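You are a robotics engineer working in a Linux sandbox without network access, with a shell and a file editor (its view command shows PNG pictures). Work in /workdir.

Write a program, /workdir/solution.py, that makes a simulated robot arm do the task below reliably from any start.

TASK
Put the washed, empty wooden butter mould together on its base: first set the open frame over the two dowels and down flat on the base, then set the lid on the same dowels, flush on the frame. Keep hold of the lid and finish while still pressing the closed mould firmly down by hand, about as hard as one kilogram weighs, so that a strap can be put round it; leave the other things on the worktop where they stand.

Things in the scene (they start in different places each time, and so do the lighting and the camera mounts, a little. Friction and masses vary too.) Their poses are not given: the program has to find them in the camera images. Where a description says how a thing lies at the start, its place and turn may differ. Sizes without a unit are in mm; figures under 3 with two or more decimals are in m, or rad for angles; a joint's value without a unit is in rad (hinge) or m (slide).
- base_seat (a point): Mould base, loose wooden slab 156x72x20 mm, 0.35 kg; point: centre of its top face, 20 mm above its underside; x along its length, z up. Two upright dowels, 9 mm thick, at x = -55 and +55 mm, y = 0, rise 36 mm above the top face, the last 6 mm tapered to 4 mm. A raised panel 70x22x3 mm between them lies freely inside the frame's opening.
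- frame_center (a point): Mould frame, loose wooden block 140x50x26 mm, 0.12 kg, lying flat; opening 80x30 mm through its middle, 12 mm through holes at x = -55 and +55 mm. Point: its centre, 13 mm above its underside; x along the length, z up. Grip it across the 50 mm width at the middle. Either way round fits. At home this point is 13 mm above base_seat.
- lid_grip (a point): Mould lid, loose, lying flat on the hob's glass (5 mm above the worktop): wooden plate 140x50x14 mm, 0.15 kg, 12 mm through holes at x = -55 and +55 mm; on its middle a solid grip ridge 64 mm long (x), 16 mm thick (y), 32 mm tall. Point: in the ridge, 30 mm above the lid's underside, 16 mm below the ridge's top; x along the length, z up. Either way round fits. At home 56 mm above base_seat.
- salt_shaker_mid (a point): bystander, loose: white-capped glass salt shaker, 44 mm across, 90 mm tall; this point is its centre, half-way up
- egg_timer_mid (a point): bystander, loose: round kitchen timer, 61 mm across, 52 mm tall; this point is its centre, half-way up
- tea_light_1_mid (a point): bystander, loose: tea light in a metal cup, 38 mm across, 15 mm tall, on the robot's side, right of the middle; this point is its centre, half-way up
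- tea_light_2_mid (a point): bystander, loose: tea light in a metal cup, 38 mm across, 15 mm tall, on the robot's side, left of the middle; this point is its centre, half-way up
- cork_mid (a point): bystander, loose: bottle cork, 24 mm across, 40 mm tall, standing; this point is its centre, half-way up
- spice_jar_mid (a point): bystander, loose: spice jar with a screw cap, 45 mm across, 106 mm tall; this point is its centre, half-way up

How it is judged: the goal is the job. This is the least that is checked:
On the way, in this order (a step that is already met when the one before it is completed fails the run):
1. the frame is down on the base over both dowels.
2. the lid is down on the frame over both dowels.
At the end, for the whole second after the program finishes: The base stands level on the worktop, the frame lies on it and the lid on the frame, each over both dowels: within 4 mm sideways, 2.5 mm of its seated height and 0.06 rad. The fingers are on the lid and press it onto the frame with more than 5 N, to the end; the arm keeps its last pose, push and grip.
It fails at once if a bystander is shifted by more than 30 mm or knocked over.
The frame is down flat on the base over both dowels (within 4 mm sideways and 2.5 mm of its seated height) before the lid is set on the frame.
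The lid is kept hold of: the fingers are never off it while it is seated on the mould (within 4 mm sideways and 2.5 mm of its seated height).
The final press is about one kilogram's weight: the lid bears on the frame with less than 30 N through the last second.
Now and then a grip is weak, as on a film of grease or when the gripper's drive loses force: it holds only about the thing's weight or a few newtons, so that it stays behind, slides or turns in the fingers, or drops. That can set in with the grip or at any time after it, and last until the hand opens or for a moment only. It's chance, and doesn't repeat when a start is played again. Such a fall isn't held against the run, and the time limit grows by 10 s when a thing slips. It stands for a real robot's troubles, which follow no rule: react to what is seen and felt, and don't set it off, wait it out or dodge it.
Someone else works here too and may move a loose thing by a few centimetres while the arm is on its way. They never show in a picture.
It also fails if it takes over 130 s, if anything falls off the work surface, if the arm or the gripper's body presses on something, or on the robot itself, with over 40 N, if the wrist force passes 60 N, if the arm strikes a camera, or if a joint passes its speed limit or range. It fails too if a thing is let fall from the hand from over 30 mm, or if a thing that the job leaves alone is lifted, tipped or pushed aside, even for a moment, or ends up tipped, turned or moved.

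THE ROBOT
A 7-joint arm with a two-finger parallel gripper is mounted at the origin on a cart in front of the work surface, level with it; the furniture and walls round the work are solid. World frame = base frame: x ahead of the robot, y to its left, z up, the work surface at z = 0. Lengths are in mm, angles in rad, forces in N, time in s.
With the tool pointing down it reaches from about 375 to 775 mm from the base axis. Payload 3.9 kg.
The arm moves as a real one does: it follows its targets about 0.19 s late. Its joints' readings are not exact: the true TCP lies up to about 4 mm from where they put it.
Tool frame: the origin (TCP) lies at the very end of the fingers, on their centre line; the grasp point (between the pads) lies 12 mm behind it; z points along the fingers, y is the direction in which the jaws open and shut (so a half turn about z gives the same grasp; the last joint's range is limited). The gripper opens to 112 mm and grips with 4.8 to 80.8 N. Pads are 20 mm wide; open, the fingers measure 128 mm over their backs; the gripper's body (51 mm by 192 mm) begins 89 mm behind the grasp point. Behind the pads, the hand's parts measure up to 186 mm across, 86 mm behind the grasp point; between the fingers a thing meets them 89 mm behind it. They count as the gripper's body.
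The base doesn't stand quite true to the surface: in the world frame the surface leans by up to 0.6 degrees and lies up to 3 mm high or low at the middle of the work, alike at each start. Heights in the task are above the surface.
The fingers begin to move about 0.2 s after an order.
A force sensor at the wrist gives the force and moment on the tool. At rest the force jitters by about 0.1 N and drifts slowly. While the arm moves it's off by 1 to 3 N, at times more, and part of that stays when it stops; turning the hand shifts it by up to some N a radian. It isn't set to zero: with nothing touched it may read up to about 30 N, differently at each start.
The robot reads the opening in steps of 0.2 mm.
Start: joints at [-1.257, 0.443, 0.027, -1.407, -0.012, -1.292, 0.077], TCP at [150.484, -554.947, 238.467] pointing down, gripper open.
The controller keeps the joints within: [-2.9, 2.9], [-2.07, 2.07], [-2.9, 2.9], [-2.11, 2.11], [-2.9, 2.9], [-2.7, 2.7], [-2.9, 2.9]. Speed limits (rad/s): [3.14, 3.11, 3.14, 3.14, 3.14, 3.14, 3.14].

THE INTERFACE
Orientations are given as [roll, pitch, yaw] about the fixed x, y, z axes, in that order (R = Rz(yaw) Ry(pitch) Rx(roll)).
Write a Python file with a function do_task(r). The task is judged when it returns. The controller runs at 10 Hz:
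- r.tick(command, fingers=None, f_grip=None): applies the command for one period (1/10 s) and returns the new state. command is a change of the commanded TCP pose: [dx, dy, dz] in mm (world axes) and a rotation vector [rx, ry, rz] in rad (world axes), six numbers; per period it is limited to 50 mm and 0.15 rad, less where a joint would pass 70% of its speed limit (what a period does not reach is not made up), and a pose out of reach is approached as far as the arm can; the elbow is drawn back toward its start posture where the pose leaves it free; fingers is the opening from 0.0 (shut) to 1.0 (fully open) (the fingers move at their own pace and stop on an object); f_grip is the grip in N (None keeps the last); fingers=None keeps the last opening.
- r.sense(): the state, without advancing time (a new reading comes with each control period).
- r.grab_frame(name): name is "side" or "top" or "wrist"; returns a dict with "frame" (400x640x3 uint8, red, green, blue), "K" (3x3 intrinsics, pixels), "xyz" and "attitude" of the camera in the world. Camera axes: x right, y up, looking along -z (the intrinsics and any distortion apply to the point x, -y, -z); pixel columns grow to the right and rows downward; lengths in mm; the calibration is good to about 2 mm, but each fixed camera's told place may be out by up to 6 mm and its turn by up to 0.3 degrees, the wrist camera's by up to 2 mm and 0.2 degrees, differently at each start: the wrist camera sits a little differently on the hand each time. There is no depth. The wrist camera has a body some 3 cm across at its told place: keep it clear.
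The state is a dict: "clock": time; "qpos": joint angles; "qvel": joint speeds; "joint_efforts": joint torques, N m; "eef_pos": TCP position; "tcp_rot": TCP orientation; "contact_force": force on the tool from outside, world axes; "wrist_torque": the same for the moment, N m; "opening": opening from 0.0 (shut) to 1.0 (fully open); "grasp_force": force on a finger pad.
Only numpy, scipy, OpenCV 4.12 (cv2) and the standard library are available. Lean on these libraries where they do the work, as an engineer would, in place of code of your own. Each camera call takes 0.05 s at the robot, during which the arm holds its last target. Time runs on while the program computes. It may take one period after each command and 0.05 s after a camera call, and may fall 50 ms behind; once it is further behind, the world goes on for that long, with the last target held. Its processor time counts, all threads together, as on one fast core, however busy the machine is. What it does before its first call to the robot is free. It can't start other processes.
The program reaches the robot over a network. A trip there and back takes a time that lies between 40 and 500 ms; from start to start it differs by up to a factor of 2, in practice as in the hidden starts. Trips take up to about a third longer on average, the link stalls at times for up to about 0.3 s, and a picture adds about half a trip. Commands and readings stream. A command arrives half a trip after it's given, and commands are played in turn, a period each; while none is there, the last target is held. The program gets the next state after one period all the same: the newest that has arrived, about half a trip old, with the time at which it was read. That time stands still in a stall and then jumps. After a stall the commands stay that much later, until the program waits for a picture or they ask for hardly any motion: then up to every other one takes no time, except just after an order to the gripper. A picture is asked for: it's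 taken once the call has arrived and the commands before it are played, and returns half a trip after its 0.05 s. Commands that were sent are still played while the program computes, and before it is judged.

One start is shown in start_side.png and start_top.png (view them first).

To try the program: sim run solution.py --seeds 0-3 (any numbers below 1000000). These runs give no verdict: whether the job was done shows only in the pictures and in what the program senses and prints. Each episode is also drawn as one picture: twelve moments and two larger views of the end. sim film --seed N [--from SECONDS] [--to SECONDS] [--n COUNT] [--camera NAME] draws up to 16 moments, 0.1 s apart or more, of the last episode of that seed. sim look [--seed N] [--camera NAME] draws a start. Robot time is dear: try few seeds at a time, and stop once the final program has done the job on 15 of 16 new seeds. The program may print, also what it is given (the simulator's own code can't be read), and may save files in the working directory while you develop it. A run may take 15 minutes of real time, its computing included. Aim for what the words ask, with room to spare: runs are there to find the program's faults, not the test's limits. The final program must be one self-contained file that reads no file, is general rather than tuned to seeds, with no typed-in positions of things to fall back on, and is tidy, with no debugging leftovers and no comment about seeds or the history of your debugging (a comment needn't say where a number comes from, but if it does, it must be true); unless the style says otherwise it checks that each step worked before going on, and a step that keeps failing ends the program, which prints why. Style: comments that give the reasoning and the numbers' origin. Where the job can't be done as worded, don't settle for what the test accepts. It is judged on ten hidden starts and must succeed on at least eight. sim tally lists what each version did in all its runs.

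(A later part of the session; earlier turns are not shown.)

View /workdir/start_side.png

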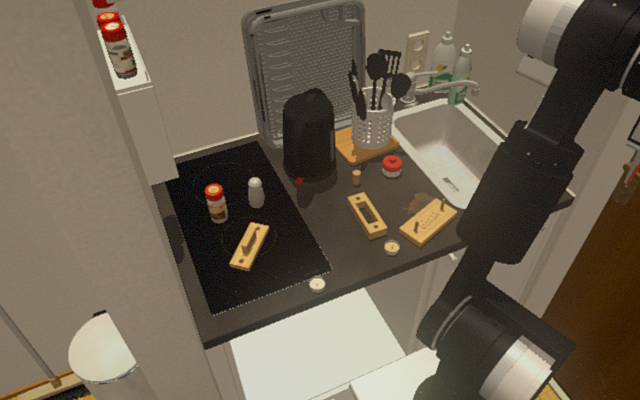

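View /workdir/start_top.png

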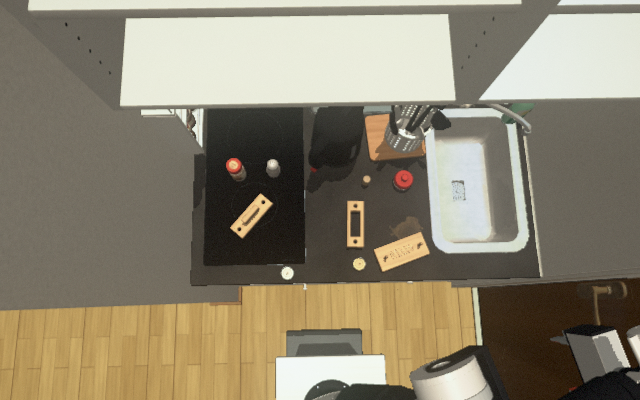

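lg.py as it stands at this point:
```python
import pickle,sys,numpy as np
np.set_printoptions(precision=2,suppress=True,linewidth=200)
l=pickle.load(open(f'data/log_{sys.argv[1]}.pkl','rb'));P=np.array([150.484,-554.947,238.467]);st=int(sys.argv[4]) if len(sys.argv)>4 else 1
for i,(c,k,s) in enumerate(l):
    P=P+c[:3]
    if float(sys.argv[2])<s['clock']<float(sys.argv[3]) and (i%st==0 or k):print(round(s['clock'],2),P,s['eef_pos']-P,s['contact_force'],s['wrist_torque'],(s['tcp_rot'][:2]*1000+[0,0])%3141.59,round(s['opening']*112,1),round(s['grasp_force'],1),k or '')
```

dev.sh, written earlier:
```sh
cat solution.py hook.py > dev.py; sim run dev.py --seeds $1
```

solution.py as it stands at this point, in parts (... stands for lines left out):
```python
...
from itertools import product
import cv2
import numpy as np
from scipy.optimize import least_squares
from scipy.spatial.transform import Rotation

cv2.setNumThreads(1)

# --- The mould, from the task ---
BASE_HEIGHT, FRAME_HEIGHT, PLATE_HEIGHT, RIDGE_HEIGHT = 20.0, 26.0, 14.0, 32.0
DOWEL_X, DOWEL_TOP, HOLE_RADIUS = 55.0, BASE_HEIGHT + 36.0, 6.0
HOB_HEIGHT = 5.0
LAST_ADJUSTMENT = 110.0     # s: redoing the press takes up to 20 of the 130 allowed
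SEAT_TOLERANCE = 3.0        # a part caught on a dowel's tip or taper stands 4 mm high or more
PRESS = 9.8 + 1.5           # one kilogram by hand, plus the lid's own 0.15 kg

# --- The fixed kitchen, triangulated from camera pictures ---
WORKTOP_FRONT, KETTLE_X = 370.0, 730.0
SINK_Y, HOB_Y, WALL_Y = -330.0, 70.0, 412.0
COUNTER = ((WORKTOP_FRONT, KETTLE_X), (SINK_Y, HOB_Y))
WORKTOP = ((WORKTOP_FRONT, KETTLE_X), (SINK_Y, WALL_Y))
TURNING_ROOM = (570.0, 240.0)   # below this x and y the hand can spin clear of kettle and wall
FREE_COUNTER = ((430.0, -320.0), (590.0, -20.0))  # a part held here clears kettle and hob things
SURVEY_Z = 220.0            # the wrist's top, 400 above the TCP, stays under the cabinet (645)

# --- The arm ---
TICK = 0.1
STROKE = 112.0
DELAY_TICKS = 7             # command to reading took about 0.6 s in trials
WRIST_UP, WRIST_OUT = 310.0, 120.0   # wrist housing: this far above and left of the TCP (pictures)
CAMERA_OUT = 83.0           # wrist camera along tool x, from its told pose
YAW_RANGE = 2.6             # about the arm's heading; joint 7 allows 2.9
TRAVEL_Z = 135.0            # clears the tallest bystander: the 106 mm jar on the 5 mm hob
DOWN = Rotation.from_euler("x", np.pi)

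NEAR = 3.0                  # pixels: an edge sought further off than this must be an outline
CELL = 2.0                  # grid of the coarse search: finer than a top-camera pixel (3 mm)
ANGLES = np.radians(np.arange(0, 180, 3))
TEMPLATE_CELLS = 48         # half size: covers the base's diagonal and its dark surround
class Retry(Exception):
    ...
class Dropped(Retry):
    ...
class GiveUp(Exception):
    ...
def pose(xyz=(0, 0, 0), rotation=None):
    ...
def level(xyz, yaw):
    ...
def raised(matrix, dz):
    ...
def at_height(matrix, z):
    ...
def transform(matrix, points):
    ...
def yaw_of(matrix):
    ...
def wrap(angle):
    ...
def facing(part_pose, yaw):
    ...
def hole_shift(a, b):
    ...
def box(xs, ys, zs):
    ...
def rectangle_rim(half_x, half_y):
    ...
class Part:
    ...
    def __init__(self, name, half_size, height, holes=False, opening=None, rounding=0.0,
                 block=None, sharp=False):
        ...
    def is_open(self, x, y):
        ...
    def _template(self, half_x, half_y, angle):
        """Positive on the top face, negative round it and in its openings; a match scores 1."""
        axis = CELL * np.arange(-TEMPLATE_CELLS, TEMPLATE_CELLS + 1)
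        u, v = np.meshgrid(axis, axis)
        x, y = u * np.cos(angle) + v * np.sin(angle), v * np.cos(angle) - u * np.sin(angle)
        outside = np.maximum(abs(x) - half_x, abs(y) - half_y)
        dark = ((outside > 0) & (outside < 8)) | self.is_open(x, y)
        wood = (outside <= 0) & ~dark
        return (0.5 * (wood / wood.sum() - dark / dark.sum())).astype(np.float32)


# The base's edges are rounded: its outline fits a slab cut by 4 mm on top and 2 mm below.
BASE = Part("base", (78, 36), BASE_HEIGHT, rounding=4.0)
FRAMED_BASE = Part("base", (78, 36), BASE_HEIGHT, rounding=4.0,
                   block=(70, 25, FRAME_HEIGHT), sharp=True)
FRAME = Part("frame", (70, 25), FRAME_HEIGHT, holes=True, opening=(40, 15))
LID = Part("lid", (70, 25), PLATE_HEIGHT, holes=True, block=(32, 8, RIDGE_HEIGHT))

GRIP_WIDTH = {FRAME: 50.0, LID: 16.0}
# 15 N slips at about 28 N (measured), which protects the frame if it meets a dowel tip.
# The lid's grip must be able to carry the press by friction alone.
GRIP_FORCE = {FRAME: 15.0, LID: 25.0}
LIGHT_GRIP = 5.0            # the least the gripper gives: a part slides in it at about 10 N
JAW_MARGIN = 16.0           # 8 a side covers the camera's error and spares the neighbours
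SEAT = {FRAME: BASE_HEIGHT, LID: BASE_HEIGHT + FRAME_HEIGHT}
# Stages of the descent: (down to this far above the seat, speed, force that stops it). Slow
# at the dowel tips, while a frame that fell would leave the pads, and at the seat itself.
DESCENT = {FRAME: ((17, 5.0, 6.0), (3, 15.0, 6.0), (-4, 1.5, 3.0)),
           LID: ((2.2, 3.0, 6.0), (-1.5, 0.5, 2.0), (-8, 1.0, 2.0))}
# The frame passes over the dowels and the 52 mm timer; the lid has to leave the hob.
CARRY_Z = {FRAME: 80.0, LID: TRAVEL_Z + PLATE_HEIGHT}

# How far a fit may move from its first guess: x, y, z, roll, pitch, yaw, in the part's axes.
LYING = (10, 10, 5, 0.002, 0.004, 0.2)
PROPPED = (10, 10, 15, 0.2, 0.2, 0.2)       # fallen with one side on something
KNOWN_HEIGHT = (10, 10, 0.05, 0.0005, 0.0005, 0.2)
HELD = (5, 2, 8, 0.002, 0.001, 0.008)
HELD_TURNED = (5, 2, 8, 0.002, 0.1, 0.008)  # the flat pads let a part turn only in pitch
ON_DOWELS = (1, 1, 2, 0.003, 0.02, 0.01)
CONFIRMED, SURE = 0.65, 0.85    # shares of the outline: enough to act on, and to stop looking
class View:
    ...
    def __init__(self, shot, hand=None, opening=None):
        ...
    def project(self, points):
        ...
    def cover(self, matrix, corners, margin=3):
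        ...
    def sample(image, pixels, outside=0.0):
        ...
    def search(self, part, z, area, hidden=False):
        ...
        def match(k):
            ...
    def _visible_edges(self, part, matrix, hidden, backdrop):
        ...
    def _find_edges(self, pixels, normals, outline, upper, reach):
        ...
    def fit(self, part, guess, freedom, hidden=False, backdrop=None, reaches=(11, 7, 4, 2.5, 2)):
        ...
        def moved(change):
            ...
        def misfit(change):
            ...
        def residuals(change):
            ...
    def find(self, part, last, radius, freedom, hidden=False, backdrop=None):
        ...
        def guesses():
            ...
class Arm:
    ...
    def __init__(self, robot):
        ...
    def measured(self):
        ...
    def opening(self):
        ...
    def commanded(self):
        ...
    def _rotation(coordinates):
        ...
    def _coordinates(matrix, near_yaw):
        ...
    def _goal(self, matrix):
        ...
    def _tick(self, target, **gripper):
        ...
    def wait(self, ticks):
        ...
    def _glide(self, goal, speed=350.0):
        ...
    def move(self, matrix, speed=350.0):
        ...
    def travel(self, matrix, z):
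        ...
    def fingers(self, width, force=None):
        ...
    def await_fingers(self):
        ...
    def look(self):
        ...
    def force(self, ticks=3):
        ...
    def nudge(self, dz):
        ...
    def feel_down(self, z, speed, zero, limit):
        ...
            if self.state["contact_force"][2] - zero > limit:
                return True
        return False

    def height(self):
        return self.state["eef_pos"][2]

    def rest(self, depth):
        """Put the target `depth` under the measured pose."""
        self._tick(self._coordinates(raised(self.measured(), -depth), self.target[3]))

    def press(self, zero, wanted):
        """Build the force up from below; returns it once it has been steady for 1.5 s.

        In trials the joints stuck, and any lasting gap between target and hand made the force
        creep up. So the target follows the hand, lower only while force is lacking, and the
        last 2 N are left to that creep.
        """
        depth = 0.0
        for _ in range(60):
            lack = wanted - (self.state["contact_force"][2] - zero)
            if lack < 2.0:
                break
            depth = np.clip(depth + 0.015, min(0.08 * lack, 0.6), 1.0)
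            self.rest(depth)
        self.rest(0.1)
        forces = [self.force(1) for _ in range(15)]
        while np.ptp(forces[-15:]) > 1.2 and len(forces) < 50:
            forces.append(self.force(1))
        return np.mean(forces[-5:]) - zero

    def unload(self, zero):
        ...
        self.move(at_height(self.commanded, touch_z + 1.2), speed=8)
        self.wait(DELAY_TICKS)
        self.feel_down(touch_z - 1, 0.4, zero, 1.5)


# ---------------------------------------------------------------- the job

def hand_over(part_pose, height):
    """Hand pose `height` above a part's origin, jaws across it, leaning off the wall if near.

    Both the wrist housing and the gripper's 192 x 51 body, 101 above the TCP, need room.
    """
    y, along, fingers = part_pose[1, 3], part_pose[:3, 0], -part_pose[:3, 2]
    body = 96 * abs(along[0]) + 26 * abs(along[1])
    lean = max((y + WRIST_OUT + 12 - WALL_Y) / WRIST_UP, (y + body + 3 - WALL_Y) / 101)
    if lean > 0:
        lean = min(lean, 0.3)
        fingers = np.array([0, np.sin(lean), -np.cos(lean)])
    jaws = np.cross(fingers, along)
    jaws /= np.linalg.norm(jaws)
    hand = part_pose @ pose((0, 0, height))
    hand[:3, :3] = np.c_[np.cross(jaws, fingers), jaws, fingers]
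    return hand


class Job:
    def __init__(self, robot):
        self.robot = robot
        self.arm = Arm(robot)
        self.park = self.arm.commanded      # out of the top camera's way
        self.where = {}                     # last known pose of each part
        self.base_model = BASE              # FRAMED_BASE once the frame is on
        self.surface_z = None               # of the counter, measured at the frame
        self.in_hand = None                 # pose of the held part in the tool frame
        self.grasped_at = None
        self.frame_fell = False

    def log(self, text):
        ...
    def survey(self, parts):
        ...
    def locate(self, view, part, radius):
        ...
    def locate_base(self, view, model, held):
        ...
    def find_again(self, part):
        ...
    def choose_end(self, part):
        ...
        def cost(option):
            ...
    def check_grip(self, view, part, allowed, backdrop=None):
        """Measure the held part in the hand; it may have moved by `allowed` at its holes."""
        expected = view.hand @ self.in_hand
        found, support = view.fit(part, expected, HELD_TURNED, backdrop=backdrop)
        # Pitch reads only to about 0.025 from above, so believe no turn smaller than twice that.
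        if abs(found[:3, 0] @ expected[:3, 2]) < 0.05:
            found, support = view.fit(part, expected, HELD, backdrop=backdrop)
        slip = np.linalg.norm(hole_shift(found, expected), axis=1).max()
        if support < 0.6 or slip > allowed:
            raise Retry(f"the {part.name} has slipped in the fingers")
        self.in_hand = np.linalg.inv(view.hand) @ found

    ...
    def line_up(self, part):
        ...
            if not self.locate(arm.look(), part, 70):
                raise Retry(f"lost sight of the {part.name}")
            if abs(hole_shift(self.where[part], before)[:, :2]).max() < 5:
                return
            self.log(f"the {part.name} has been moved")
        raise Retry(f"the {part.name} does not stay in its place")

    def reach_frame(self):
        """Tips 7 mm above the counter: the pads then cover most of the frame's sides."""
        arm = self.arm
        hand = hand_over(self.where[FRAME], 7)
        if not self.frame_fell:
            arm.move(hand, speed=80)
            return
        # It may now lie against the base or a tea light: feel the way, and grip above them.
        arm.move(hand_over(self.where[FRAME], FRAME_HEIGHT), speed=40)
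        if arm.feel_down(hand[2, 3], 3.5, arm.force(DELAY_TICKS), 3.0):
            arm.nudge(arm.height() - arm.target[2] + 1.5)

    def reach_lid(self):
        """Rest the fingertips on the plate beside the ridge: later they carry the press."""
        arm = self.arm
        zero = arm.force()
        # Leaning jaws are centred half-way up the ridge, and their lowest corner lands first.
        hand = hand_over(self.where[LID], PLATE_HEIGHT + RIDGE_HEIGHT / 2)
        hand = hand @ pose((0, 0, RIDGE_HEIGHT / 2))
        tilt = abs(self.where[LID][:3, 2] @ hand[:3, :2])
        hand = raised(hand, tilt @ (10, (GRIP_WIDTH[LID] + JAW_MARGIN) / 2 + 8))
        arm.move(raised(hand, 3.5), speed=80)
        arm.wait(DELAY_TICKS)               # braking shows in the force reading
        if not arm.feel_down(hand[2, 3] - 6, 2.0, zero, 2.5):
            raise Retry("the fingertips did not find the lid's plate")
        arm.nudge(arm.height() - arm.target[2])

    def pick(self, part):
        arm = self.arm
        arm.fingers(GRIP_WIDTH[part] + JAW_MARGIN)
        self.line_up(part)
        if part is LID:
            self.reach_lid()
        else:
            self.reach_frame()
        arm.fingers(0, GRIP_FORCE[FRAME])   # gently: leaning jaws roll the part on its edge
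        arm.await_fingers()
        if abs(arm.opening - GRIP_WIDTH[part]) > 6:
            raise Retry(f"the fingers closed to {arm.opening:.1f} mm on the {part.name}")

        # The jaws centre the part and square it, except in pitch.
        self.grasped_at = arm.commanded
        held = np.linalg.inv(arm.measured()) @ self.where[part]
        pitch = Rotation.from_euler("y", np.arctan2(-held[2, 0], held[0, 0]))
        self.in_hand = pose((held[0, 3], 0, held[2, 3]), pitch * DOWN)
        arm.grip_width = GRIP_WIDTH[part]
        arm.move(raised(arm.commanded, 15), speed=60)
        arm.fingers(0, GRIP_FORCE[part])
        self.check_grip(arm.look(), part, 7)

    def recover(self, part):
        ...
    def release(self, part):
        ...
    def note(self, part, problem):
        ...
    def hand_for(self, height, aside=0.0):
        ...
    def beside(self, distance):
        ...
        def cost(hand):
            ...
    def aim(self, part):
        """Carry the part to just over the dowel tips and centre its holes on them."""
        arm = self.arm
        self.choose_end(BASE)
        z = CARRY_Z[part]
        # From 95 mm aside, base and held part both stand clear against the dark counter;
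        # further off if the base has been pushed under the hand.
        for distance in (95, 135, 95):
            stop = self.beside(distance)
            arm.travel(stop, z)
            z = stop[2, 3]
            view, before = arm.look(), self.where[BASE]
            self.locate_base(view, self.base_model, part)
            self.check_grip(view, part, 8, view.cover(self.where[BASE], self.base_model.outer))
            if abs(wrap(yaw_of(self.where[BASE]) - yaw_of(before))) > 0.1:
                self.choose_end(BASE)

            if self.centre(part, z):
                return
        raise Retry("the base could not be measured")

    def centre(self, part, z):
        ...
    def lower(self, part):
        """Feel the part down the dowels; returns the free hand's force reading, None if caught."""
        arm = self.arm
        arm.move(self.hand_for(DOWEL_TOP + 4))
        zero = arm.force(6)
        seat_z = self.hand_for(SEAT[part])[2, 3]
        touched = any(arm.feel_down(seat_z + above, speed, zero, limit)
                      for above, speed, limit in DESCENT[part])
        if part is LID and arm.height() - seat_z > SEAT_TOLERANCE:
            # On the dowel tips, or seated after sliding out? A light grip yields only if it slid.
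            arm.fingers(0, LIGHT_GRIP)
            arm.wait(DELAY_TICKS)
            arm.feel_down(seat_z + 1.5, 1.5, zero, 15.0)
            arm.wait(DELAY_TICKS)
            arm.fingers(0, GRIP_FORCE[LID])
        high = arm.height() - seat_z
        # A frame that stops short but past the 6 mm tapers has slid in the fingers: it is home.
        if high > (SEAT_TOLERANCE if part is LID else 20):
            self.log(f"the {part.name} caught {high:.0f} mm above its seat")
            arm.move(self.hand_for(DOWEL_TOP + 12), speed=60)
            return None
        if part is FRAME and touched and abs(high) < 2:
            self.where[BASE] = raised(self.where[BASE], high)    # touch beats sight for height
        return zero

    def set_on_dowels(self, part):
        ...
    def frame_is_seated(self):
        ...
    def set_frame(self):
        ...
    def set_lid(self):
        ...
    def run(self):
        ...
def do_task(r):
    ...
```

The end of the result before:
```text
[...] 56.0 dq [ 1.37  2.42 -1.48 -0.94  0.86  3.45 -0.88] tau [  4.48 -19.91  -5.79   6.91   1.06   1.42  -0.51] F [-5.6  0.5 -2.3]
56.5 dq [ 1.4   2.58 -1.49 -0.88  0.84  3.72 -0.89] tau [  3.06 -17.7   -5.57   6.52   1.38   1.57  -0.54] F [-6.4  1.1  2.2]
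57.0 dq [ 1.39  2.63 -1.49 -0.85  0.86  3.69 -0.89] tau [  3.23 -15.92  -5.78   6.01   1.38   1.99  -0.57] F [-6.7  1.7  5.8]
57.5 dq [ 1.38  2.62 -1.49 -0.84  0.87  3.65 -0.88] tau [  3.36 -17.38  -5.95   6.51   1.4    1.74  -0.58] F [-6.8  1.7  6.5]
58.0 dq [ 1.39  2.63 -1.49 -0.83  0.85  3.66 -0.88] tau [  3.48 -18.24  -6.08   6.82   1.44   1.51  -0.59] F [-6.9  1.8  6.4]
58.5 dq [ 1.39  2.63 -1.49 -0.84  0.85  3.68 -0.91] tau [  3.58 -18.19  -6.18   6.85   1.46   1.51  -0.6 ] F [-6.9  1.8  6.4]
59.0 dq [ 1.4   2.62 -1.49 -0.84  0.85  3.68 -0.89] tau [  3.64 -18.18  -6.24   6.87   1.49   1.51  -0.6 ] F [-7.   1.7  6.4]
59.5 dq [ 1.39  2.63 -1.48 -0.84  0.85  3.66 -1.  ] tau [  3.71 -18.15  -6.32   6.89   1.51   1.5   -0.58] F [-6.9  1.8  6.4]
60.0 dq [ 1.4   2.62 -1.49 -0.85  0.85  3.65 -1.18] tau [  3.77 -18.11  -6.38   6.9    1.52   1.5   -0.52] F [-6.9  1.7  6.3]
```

```bash
cd /workdir; python3 lg.py 2ff8 7 17 2 | cut -c1-125; python3 - <<'E'
import pickle,cv2,numpy as np,glob
fs=['2ff8_02','2ff8_03','2ff8_10','0caa_10','0caa_04','df31_04']
ims=[cv2.putText(pickle.load(open(f'data/v_{k}.pkl','rb'))['frame'][...,::-1].copy(),k,(5,390),0,.8,(0,255,0),2) for k in fs]
cv2.imwrite('m.png',np.vstack([np.hstack(ims[:3]),np.hstack(ims[3:])]))
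E
```

View /workdir/m.png

```text
7.39 [630.04 -50.36 135.63] [ 0.13  0.03 -0.03] [-10.19   4.61   8.36] [-0.09 -0.06 -0.08] [   0.08 3140.22] 66.1 0.0 
7.63 [631.11 -48.96 121.59] [-0.95 -1.35 13.99] [-10.33   4.53   8.44] [-0.09 -0.06 -0.07] [   0.01 3140.25] 66.1 0.0 
7.84 [633.7  -45.57  87.71] [-3.56 -4.77 47.85] [-10.16   4.58   8.25] [-0.08 -0.07 -0.08] [3141.59 3140.23] 66.1 0.0 
8.04 [636.3  -42.19  53.83] [-4.11 -8.73 77.02] [-9.06  4.38  9.23] [-0.1  -0.11 -0.08] [   2.26 3141.01] 66.1 0.0 
8.23 [637.37 -40.79  39.8 ] [-3.97 -8.14 65.73] [-11.58   3.19   7.82] [-0.1  -0.06 -0.08] [1.1  0.19] 66.1 0.0 
8.44 [637.37 -40.79  39.8 ] [-2.07 -3.03 29.63] [-11.33   5.33   8.85] [-0.09 -0.07 -0.08] [3139.31    1.88] 66.1 0.0 
9.16 [637.37 -40.79  39.8 ] [-2.64 -1.67 -0.32] [-20.68   2.62  12.63] [-0.41  0.66 -0.46] [3135.92 3138.93] 66.1 0.0 
9.35 [637.44 -40.81  33.75] [-2.71 -1.63  5.72] [-20.43   2.49  12.63] [-0.42  0.68 -0.46] [3135.94 3138.91] 66.1 0.0 
9.55 [637.6  -40.85  20.17] [-2.87 -1.62 19.32] [-20.65   2.49  12.45] [-0.41  0.71 -0.46] [3135.99 3138.84] 66.1 0.0 
9.76 [637.73 -40.88   9.27] [-2.95 -1.88 27.51] [-20.87   1.67  13.01] [-0.48  0.74 -0.54] [3136.35 3138.63] 66.1 0.0 
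9.96 [637.75 -40.89   7.68] [-3.34 -2.24 18.78] [-22.43   1.65  13.3 ] [-0.53  0.83 -0.6 ] [3135.34 3138.12] 66.1 0.0 {'finge
10.16 [637.75 -40.89   7.68] [-3.86 -2.34  6.36] [-23.41   1.33  13.2 ] [-0.59  0.91 -0.65] [3133.72 3137.67] 66.1 0.0 
10.36 [637.75 -40.89   7.68] [-4.11 -2.46  0.43] [-24.16   0.86  14.07] [-0.59  0.92 -0.67] [3133.04 3137.26] 66.1 0.0 
10.56 [637.75 -40.89   7.68] [-4.18 -2.5  -0.44] [-24.03   1.41  14.92] [-0.79  1.41 -0.47] [3133.02 3136.96] 50.0 15.0 
10.76 [637.75 -40.89   7.68] [-4.2  -2.47 -0.45] [-22.78   1.36  13.11] [-0.65  1.29 -0.54] [3133.11 3136.75] 50.0 15.0 
10.95 [637.75 -40.89  15.18] [-4.17 -2.53 -7.93] [-21.79   1.3   11.75] [-0.5   1.24 -0.64] [3133.27 3136.57] 50.0 15.0 
11.16 [637.75 -40.89  22.68] [ -4.19  -2.5  -15.43] [-20.88   1.29  10.59] [-0.39  1.21 -0.69] [3133.29 3136.48] 50.0 15.0 
11.26 [637.75 -40.89  22.68] [ -4.21  -2.52 -15.41] [-20.96   1.49  10.02] [-0.36  1.21 -0.69] [3133.32 3136.39] 50.0 15.0 {'
11.36 [637.75 -40.89  22.68] [ -4.23  -2.5  -15.43] [-20.31   1.15   9.51] [-0.38  1.12 -0.7 ] [3133.27 3136.37] 50.0 15.0 
11.56 [637.75 -40.89  22.68] [ -4.74  -1.87 -11.05] [-13.92   3.85   5.82] [-0.18  0.41 -0.24] [3131.52 3135.24] 50.0 15.0 
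12.27 [637.75 -40.89  26.53] [-4.28 -1.9  -8.29] [-16.75   2.59   4.77] [-0.3   0.87 -0.39] [3133.27 3135.37] 50.0 15.0 
12.47 [637.75 -40.89  51.36] [ -4.28  -1.88 -33.13] [-16.78   2.5    4.87] [-0.3   0.87 -0.4 ] [3133.27 3135.37] 50.0 15.0 
12.67 [637.75 -40.89  76.19] [ -4.3  -1.9 -56.8] [-15.95   2.96   4.55] [-0.24  0.74 -0.34] [3133.06 3135.23] 50.0 15.0 
12.88 [634.39 -40.89  80.03] [ -0.26  -2.39 -44.86] [-15.01   3.2    5.16] [-0.21  0.62 -0.29] [3134.26 3134.3 ] 50.0 15.0 
13.07 [611.36 -40.89  80.03] [ 24.38  -2.81 -17.75] [-14.85   3.77   6.8 ] [-0.22  0.61 -0.29] [3138.9  3135.12] 50.0 15.0 
13.27 [582.65 -40.89  80.03] [54.14 -2.21 -3.32] [-13.08   3.84   6.05] [-0.18  0.38 -0.23] [   2.18 3138.6 ] 50.0 15.0 
13.47 [569.87 -40.89  80.03] [53.96  2.23  0.15] [-9.96  5.71  6.36] [-0.05 -0.1  -0.06] [3141.58    2.58] 50.0 15.0 
13.67 [569.87 -48.25  80.03] [29.17 10.71  0.68] [-10.37   4.16   7.77] [-0.11 -0.04 -0.08] [3140.9     3.11] 50.0 15.0 
13.88 [569.87 -67.98  80.03] [ 7.86 29.81  1.3 ] [-10.67   5.     7.16] [-0.07 -0.   -0.07] [0.2  2.75] 50.0 15.0 
14.07 [569.87 -93.83  80.03] [ 1.74 50.93  0.66] [-10.93   5.3    6.29] [-0.07 -0.04 -0.08] [0.27 1.64] 50.0 15.0 
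14.28 [ 569.87 -117.59   80.03] [-0.73 61.8   2.43] [-11.03   5.17   5.96] [-0.09 -0.   -0.11] [2.36 2.87] 50.0 15.0 
14.47 [ 569.87 -131.71   80.03] [ 1.44 55.4   3.35] [-10.06   4.45   7.17] [-0.12 -0.01 -0.15] [6.15 7.04] 50.0 15.0 
14.68 [ 572.42 -133.59   80.03] [-1.1  32.37  3.2 ] [-9.82  5.72  7.1 ] [-0.17  0.04 -0.2 ] [4.82 7.46] 50.0 15.0 
14.88 [ 580.08 -133.59   80.03] [-8.75 13.36  3.1 ] [-9.98  4.84  7.73] [-0.2   0.07 -0.22] [4.09 7.75] 50.0 15.0 
15.07 [ 580.08 -133.59   75.34] [-8.16  4.57  7.67] [-10.22   4.81   7.24] [-0.14  0.11 -0.23] [2.68 5.78] 50.0 15.0 
15.21 [ 580.08 -133.59   75.34] [-5.02  0.55  6.74] [-10.3    4.45   6.71] [-0.17  0.08 -0.22] [0.83 2.11] 50.0 15.0 
16.22 [ 580.08 -133.59   75.34] [-0.14 -0.05 -1.57] [-10.09   4.84   7.02] [-0.14  0.07 -0.22] [3139.82 3134.35] 50.0 15.0 
16.54 [ 585.81 -145.69   75.34] [-6.27 12.21 -1.76] [-9.93  4.7   6.9 ] [-0.14  0.06 -0.22] [3139.73 3133.82] 50.0 15.0 
16.73 [ 599.64 -174.91   75.34] [-19.73  41.39  -0.44] [-10.05   5.07   7.03] [-0.12  0.06 -0.23] [3140.34 3135.76] 50.0 15.0
16.94 [ 613.46 -204.14   75.34] [-31.02  65.02   1.02] [-10.68   5.87   6.91] [-0.06  0.14 -0.22] [   0.6  3140.02] 50.0 15.0
```

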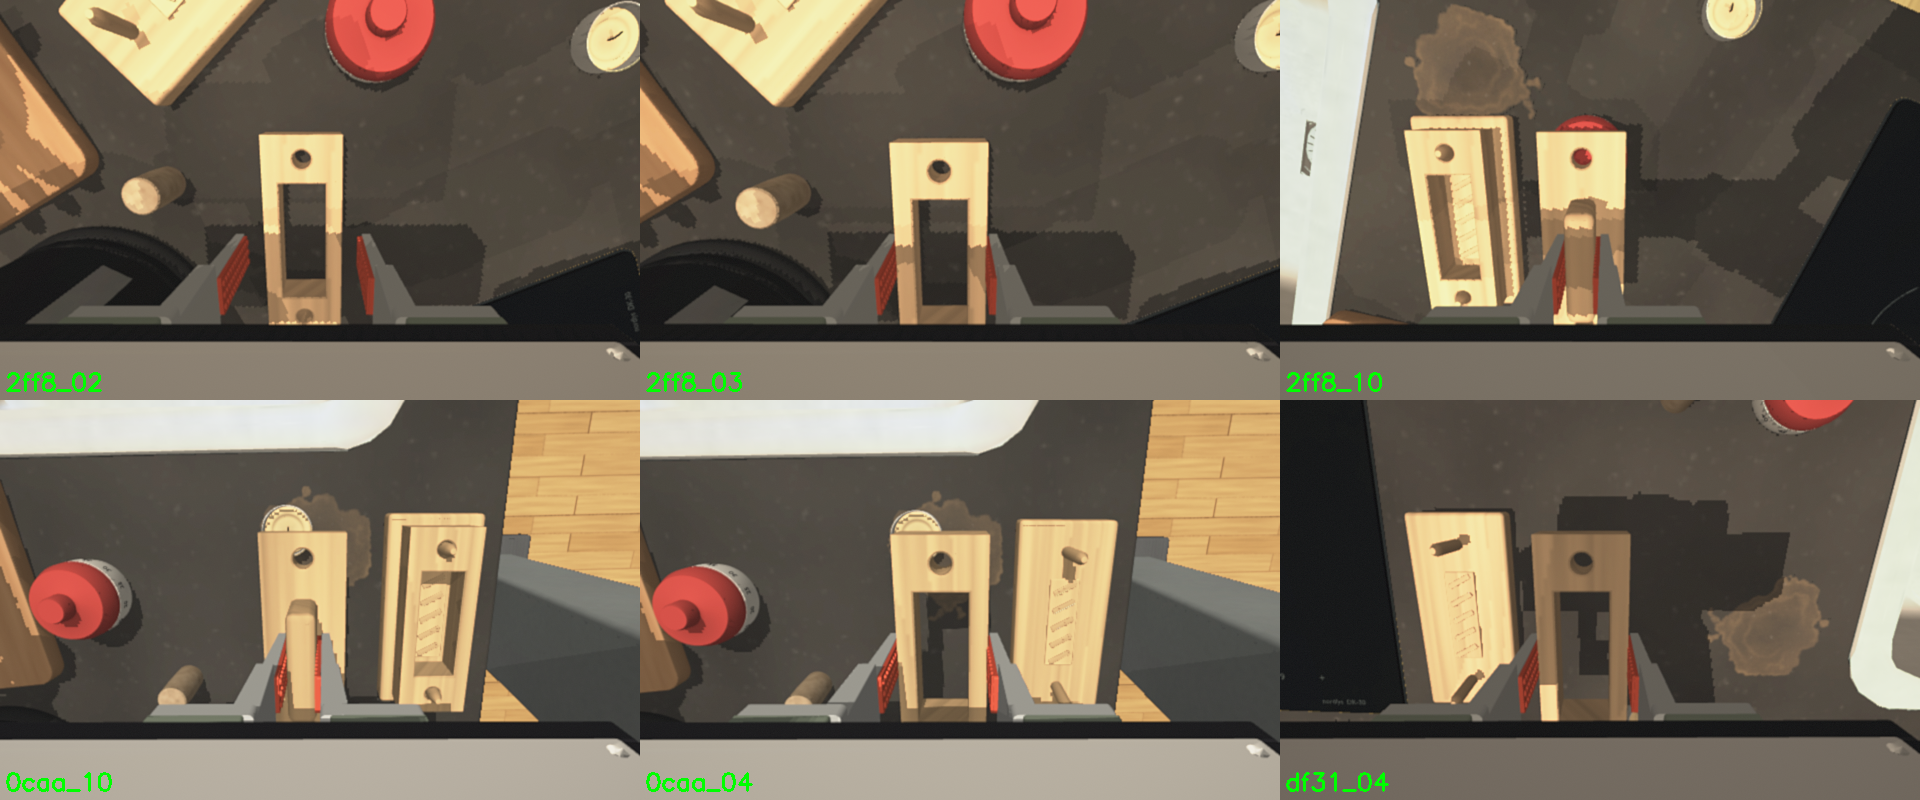

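```bash
cd /workdir; python3 - <<'E'
s=open('solution.py').read()
def rep(a,b):
    global s
    assert s.count(a)==1,a
    s=s.replace(a,b)
rep("COUNTER = ((WORKTOP_FRONT","KETTLE = ((803.0, -40.0, 74.0), (728.0, 24.0, 20.0))   # x, y, radius of its body and handle\nCOUNTER = ((WORKTOP_FRONT")
a=s.index("def hand_over(");b=s.index("class Job:")
s=s[:a]+'''def hand_over(part_pose, height):
    """Hand pose `height` above a part's origin, jaws across it, leaning off wall and kettle.

    The wrist housing needs room, and so does the gripper's 192 x 51 body, 101 above the TCP.
    """
    x, y, _ = transform(part_pose, box((-26, 0, 26), (-96, 96), (0,))).T
    off_wall = max((part_pose[1, 3] + WRIST_OUT + 12 - WALL_Y) / WRIST_UP,
                   (y.max() + 3 - WALL_Y) / 101)
    off_kettle = 0.0
    for centre_x, centre_y, radius in KETTLE:
        chord = (radius + 7) ** 2 - (y - centre_y) ** 2
        overlap = (x - centre_x + np.sqrt(abs(chord)))[chord > 0]
        off_kettle = max(off_kettle, overlap.max(initial=0) / 101)

    # Leaning further than this, one pad would hardly reach the frame's side or the lid's ridge.
    lean = np.clip((off_kettle, off_wall), 0, (0.2, 0.3))
    fingers = np.r_[lean, -np.sqrt(1 - lean @ lean)] if lean.any() else -part_pose[:3, 2]
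    jaws = np.cross(fingers, part_pose[:3, 0])
    jaws /= np.linalg.norm(jaws)
    hand = part_pose @ pose((0, 0, height))
    hand[:3, :3] = np.c_[np.cross(jaws, fingers), jaws, fingers]
    return hand


'''+s[b:]
rep('''    def reach_frame(self):''','''    def tip_drop(self, part, hand):
        """How far the lowest corner of the open fingers (20 x 8 each) lies below the TCP."""
        tilt = abs(self.where[part][:3, 2] @ hand[:3, :2])
        return tilt @ (10, (GRIP_WIDTH[part] + JAW_MARGIN) / 2 + 8)

    def reach_frame(self):''')
rep('''        hand = hand_over(self.where[FRAME], 7)
''','''        hand = hand_over(self.where[FRAME], 7)
        hand = raised(hand, max(self.tip_drop(FRAME, hand) - 3, 0))
''')
rep('''        tilt = abs(self.where[LID][:3, 2] @ hand[:3, :2])
        hand = raised(hand, tilt @ (10, (GRIP_WIDTH[LID] + JAW_MARGIN) / 2 + 8))
''','''        hand = raised(hand, self.tip_drop(LID, hand))
''')
rep('''        """Measure the held part in the hand; it may have moved by `allowed` at its holes."""''','''        """Measure the held part in the hand; False if unclear. Its holes may move by `allowed`."""''')
rep('''        slip = np.linalg.norm(hole_shift(found, expected), axis=1).max()
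        if support < 0.6 or slip > allowed:
            raise Retry(f"the {part.name} has slipped in the fingers")
        self.in_hand = np.linalg.inv(view.hand) @ found
''','''        if support < CONFIRMED:
            return False
        slip = np.linalg.norm(hole_shift(found, expected), axis=1).max()
        if slip > allowed:
            raise Retry(f"it has slipped {slip:.0f} mm in the fingers")
        self.in_hand = np.linalg.inv(view.hand) @ found
        return True
''')
rep('''        self.check_grip(arm.look(), part, 7)
''','''        if not self.check_grip(arm.look(), part, 7):
            raise Retry("it is not seen square in the fingers")
''')
rep('''        # further off if the base has been pushed under the hand.
        for distance in (95, 135, 95):''','''        # further off if the base has been pushed under the hand or a tea light spoils the view.
        for distance in (95, 135, 115):''')
rep('''            self.check_grip(view, part, 8, view.cover(self.where[BASE], self.base_model.outer))
''','''            if not self.check_grip(view, part, 8, view.cover(self.where[BASE], self.base_model.outer)):
                continue
''')
rep('raise Retry("the base could not be measured")','raise Retry("it and the base could not both be measured")')
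rep("LID: ((2.2, 3.0, 6.0), (-1.5, 0.5, 2.0), (-8, 1.0, 2.0))}","LID: ((4, 3.0, 6.0), (-1.5, 0.5, 2.0), (-8, 1.0, 2.0))}")
rep('''        touched = any(arm.feel_down(seat_z + above, speed, zero, limit)
                      for above, speed, limit in DESCENT[part])
''','''        for stage, (above, speed, limit) in enumerate(DESCENT[part]):
            touched = arm.feel_down(seat_z + above, speed, zero, limit)
            if touched:
                break
            if part is LID and stage == 0:
                arm.await_elbow()
''')
rep('''    def rest(self, depth):''','''    def await_elbow(self):
        """Wait until the controller has all but finished drawing the elbow back.

        While it does, the shoulder sticks and the tool is driven into whatever it touches:
        in trials by 5 N/s at 1.3 mrad/s of joint 3. The drift falls to a third every 7 s.
        """
        angles = []
        while len(angles) < 150 and self.state["clock"] < LAST_ADJUSTMENT - 10:
            self.wait(1)
            angles.append(self.state["qpos"][2])
            if len(angles) > 15 and abs(angles[-1] - angles[-16]) < 0.0011:
                break

    def rest(self, depth):''')
rep('''        In trials the joints stuck, and any lasting gap between target and hand made the force
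        creep up. So the target follows the hand, lower only while force is lacking, and the
        last 2 N are left to that creep.''','''        The joints stick and then give way with a jump, so the target follows the hand, lower
        only while force is lacking. The last 2 N come from the commands still on their way.''')
rep("        while np.ptp(forces[-15:]) > 1.2 and len(forces) < 50:\n","        while np.ptp(forces[-15:]) > 1.2 and len(forces) < 50 and forces[-1] - zero < wanted + 6:\n")
rep("LAST_ADJUSTMENT = 110.0     # s: redoing the press takes up to 20 of the 130 allowed\n","")
rep("TICK = 0.1\n","TICK = 0.1\nLAST_ADJUSTMENT = 108.0     # s: redoing the press takes up to 20 of the 130 allowed\n")
open('solution.py','w').write(s)
E
python3 -c "
from solution import *
for p in [((638,-41,0),-1.976),((634,-10,0),.465),((635,0,0),1.57),((513,328,5),.26),((600,-100,0),1.57),((650,130,5),.8)]: print(p,hand_over(level(*p),7)[:3,2].round(2))"
mv data/v_* old/; bash dev.sh 30,33,34,35 | grep -v '^ *ly'
```

```text
((638, -41, 0), -1.976) [ 0.13  0.   -0.99]
((634, -10, 0), 0.465) [-0. -0. -1.]
((635, 0, 0), 1.57) [ 0.2   0.   -0.98]
((513, 328, 5), 0.26) [ 0.    0.18 -0.98]
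((600, -100, 0), 1.57) [-0. -0. -1.]
((650, 130, 5), 0.8) [-0. -0. -1.]
seed 30: ran (89.66 s, 0.15 s of it while the program computed)
  peaks (forces smoothed over 0.04 s; joint_speed as a share of its limit): {'wrist_N': 14.18, 'joint_speed': 0.23}
  printed:
    ID 0caa
          held frame [-0.1 -0.8  6.9] 0.0 -0.001 1.0
          held frame [ 0.  -0.8  7.3] -0.0 -0.001 0.81
          contact -0.48 t 25.1
          kh base [ 429.7 -196.4   -1.5] -1.58  0.9
      28.6 s  the frame is in place
          held lid [-0.5 -0.7 14.1] 0.001 -0.002 1.0
          turn lid [-0.2 -0.9 15.2] 0.006 -0.003 0.66
          held lid [-0.2 -0.8 15.4] 0.001 -0.003 0.67
          contact 0.29 t 73.2
      86.0 s  the lid bears on the frame with 12.0 N, +0.1 mm off its expected height
      86.0 s  the lid is in place
          after [-0.2 -0.  -0.1 -0.2 -0. ]
seed 33: ran (82.11 s, 0.16 s of it while the program computed)
  peaks (forces smoothed over 0.04 s; joint_speed as a share of its limit): {'wrist_N': 13.88, 'joint_speed': 0.35}; upsets: ['mould_frame was moved 18 mm at 3.8 s']
  printed:
    ID ebe1
          held frame [-1.  -0.6  7.4] 0.001 -0.0 1.0
          held frame [-0.8 -0.6  7.5] 0.001 -0.001 1.0
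          contact -0.83 t 26.7
      30.6 s  the frame is in place
          held lid [-0.7 -0.6 13.6] -0.0 0.0 1.0
          held lid [-0.6 -0.7 14.3] -0.0 0.0 1.0
          contact 0.79 t 76.0
      78.3 s  the lid bears on the frame with 14.0 N, +0.7 mm off its expected height
      78.3 s  the lid is in place
          after [ 0.1  0.  -0.   0.1 -0. ]
seed 34: ran (77.23 s, 0.29 s of it while the program computed)
  peaks (forces smoothed over 0.04 s; joint_speed as a share of its limit): {'wrist_N': 9.92, 'joint_speed': 0.35}
  printed:
    ID 2ff8
          held frame [-0.  -2.2 12. ] -0.052 0.0 0.93
          kh base [ 614.1 -219.8    0.8] -2.794  0.0
          kh base [ 604.  -223.5    0.8] -2.793  0.0
          held frame [ 0.4 -1.5 12.9] -0.051 -0.0 0.96
          contact -0.02 t 27.2
      30.6 s  the frame is in place
          held lid [-0.4 -1.4 12.8] -0.001 -0.0 1.0
          turn lid [-0.1 -1.5 14.9] -0.014 0.001 0.64
          held lid [-0.4 -1.5 14.4] -0.001 0.001 0.63
          held lid [-0.5 -1.5 14.6] -0.001 0.0 0.83
          contact 0.06 t 71.3
      73.6 s  the lid bears on the frame with 10.2 N, +0.0 mm off its expected height
      73.6 s  the lid is in place
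          after [-0.  -0.1 -0.1  0.1 -0. ]
seed 35: ran (77.72 s, 0.15 s of it while the program computed)
  peaks (forces smoothed over 0.04 s; joint_speed as a share of its limit): {'wrist_N': 11.66, 'joint_speed': 0.32}; upsets: ['mould_frame was moved 22 mm at 3.4 s']
  printed:
    ID df31
          held frame [ 0.  -0.5  7.8] 0.0 0.001 1.0
          turn frame [-0.4 -0.4  7.5] 0.01 -0.002 0.8
          held frame [-0.1 -0.5  7.8] 0.001 -0.0 0.8
          contact -0.68 t 27.9
      31.6 s  the frame is in place
          held lid [-0.3 -0.6 14.5] 0.001 -0.001 1.0
          held lid [-0.5 -0.6 16.6] 0.001 -0.003 1.0
          contact -0.35 t 72.3
      73.9 s  the lid bears on the frame with 10.0 N, -0.3 mm off its expected height
      73.9 s  the lid is in place
          after [-0.   0.   0.2 -0.1  0.1]
seed 30 drawn, picture: /workdir/pics/film_39_30.png
seed 33 drawn, picture: /workdir/pics/film_39_33.png
seed 34 drawn, picture: /workdir/pics/film_39_34.png
seed 35 drawn, picture: /workdir/pics/film_39_35.png
4 run
```

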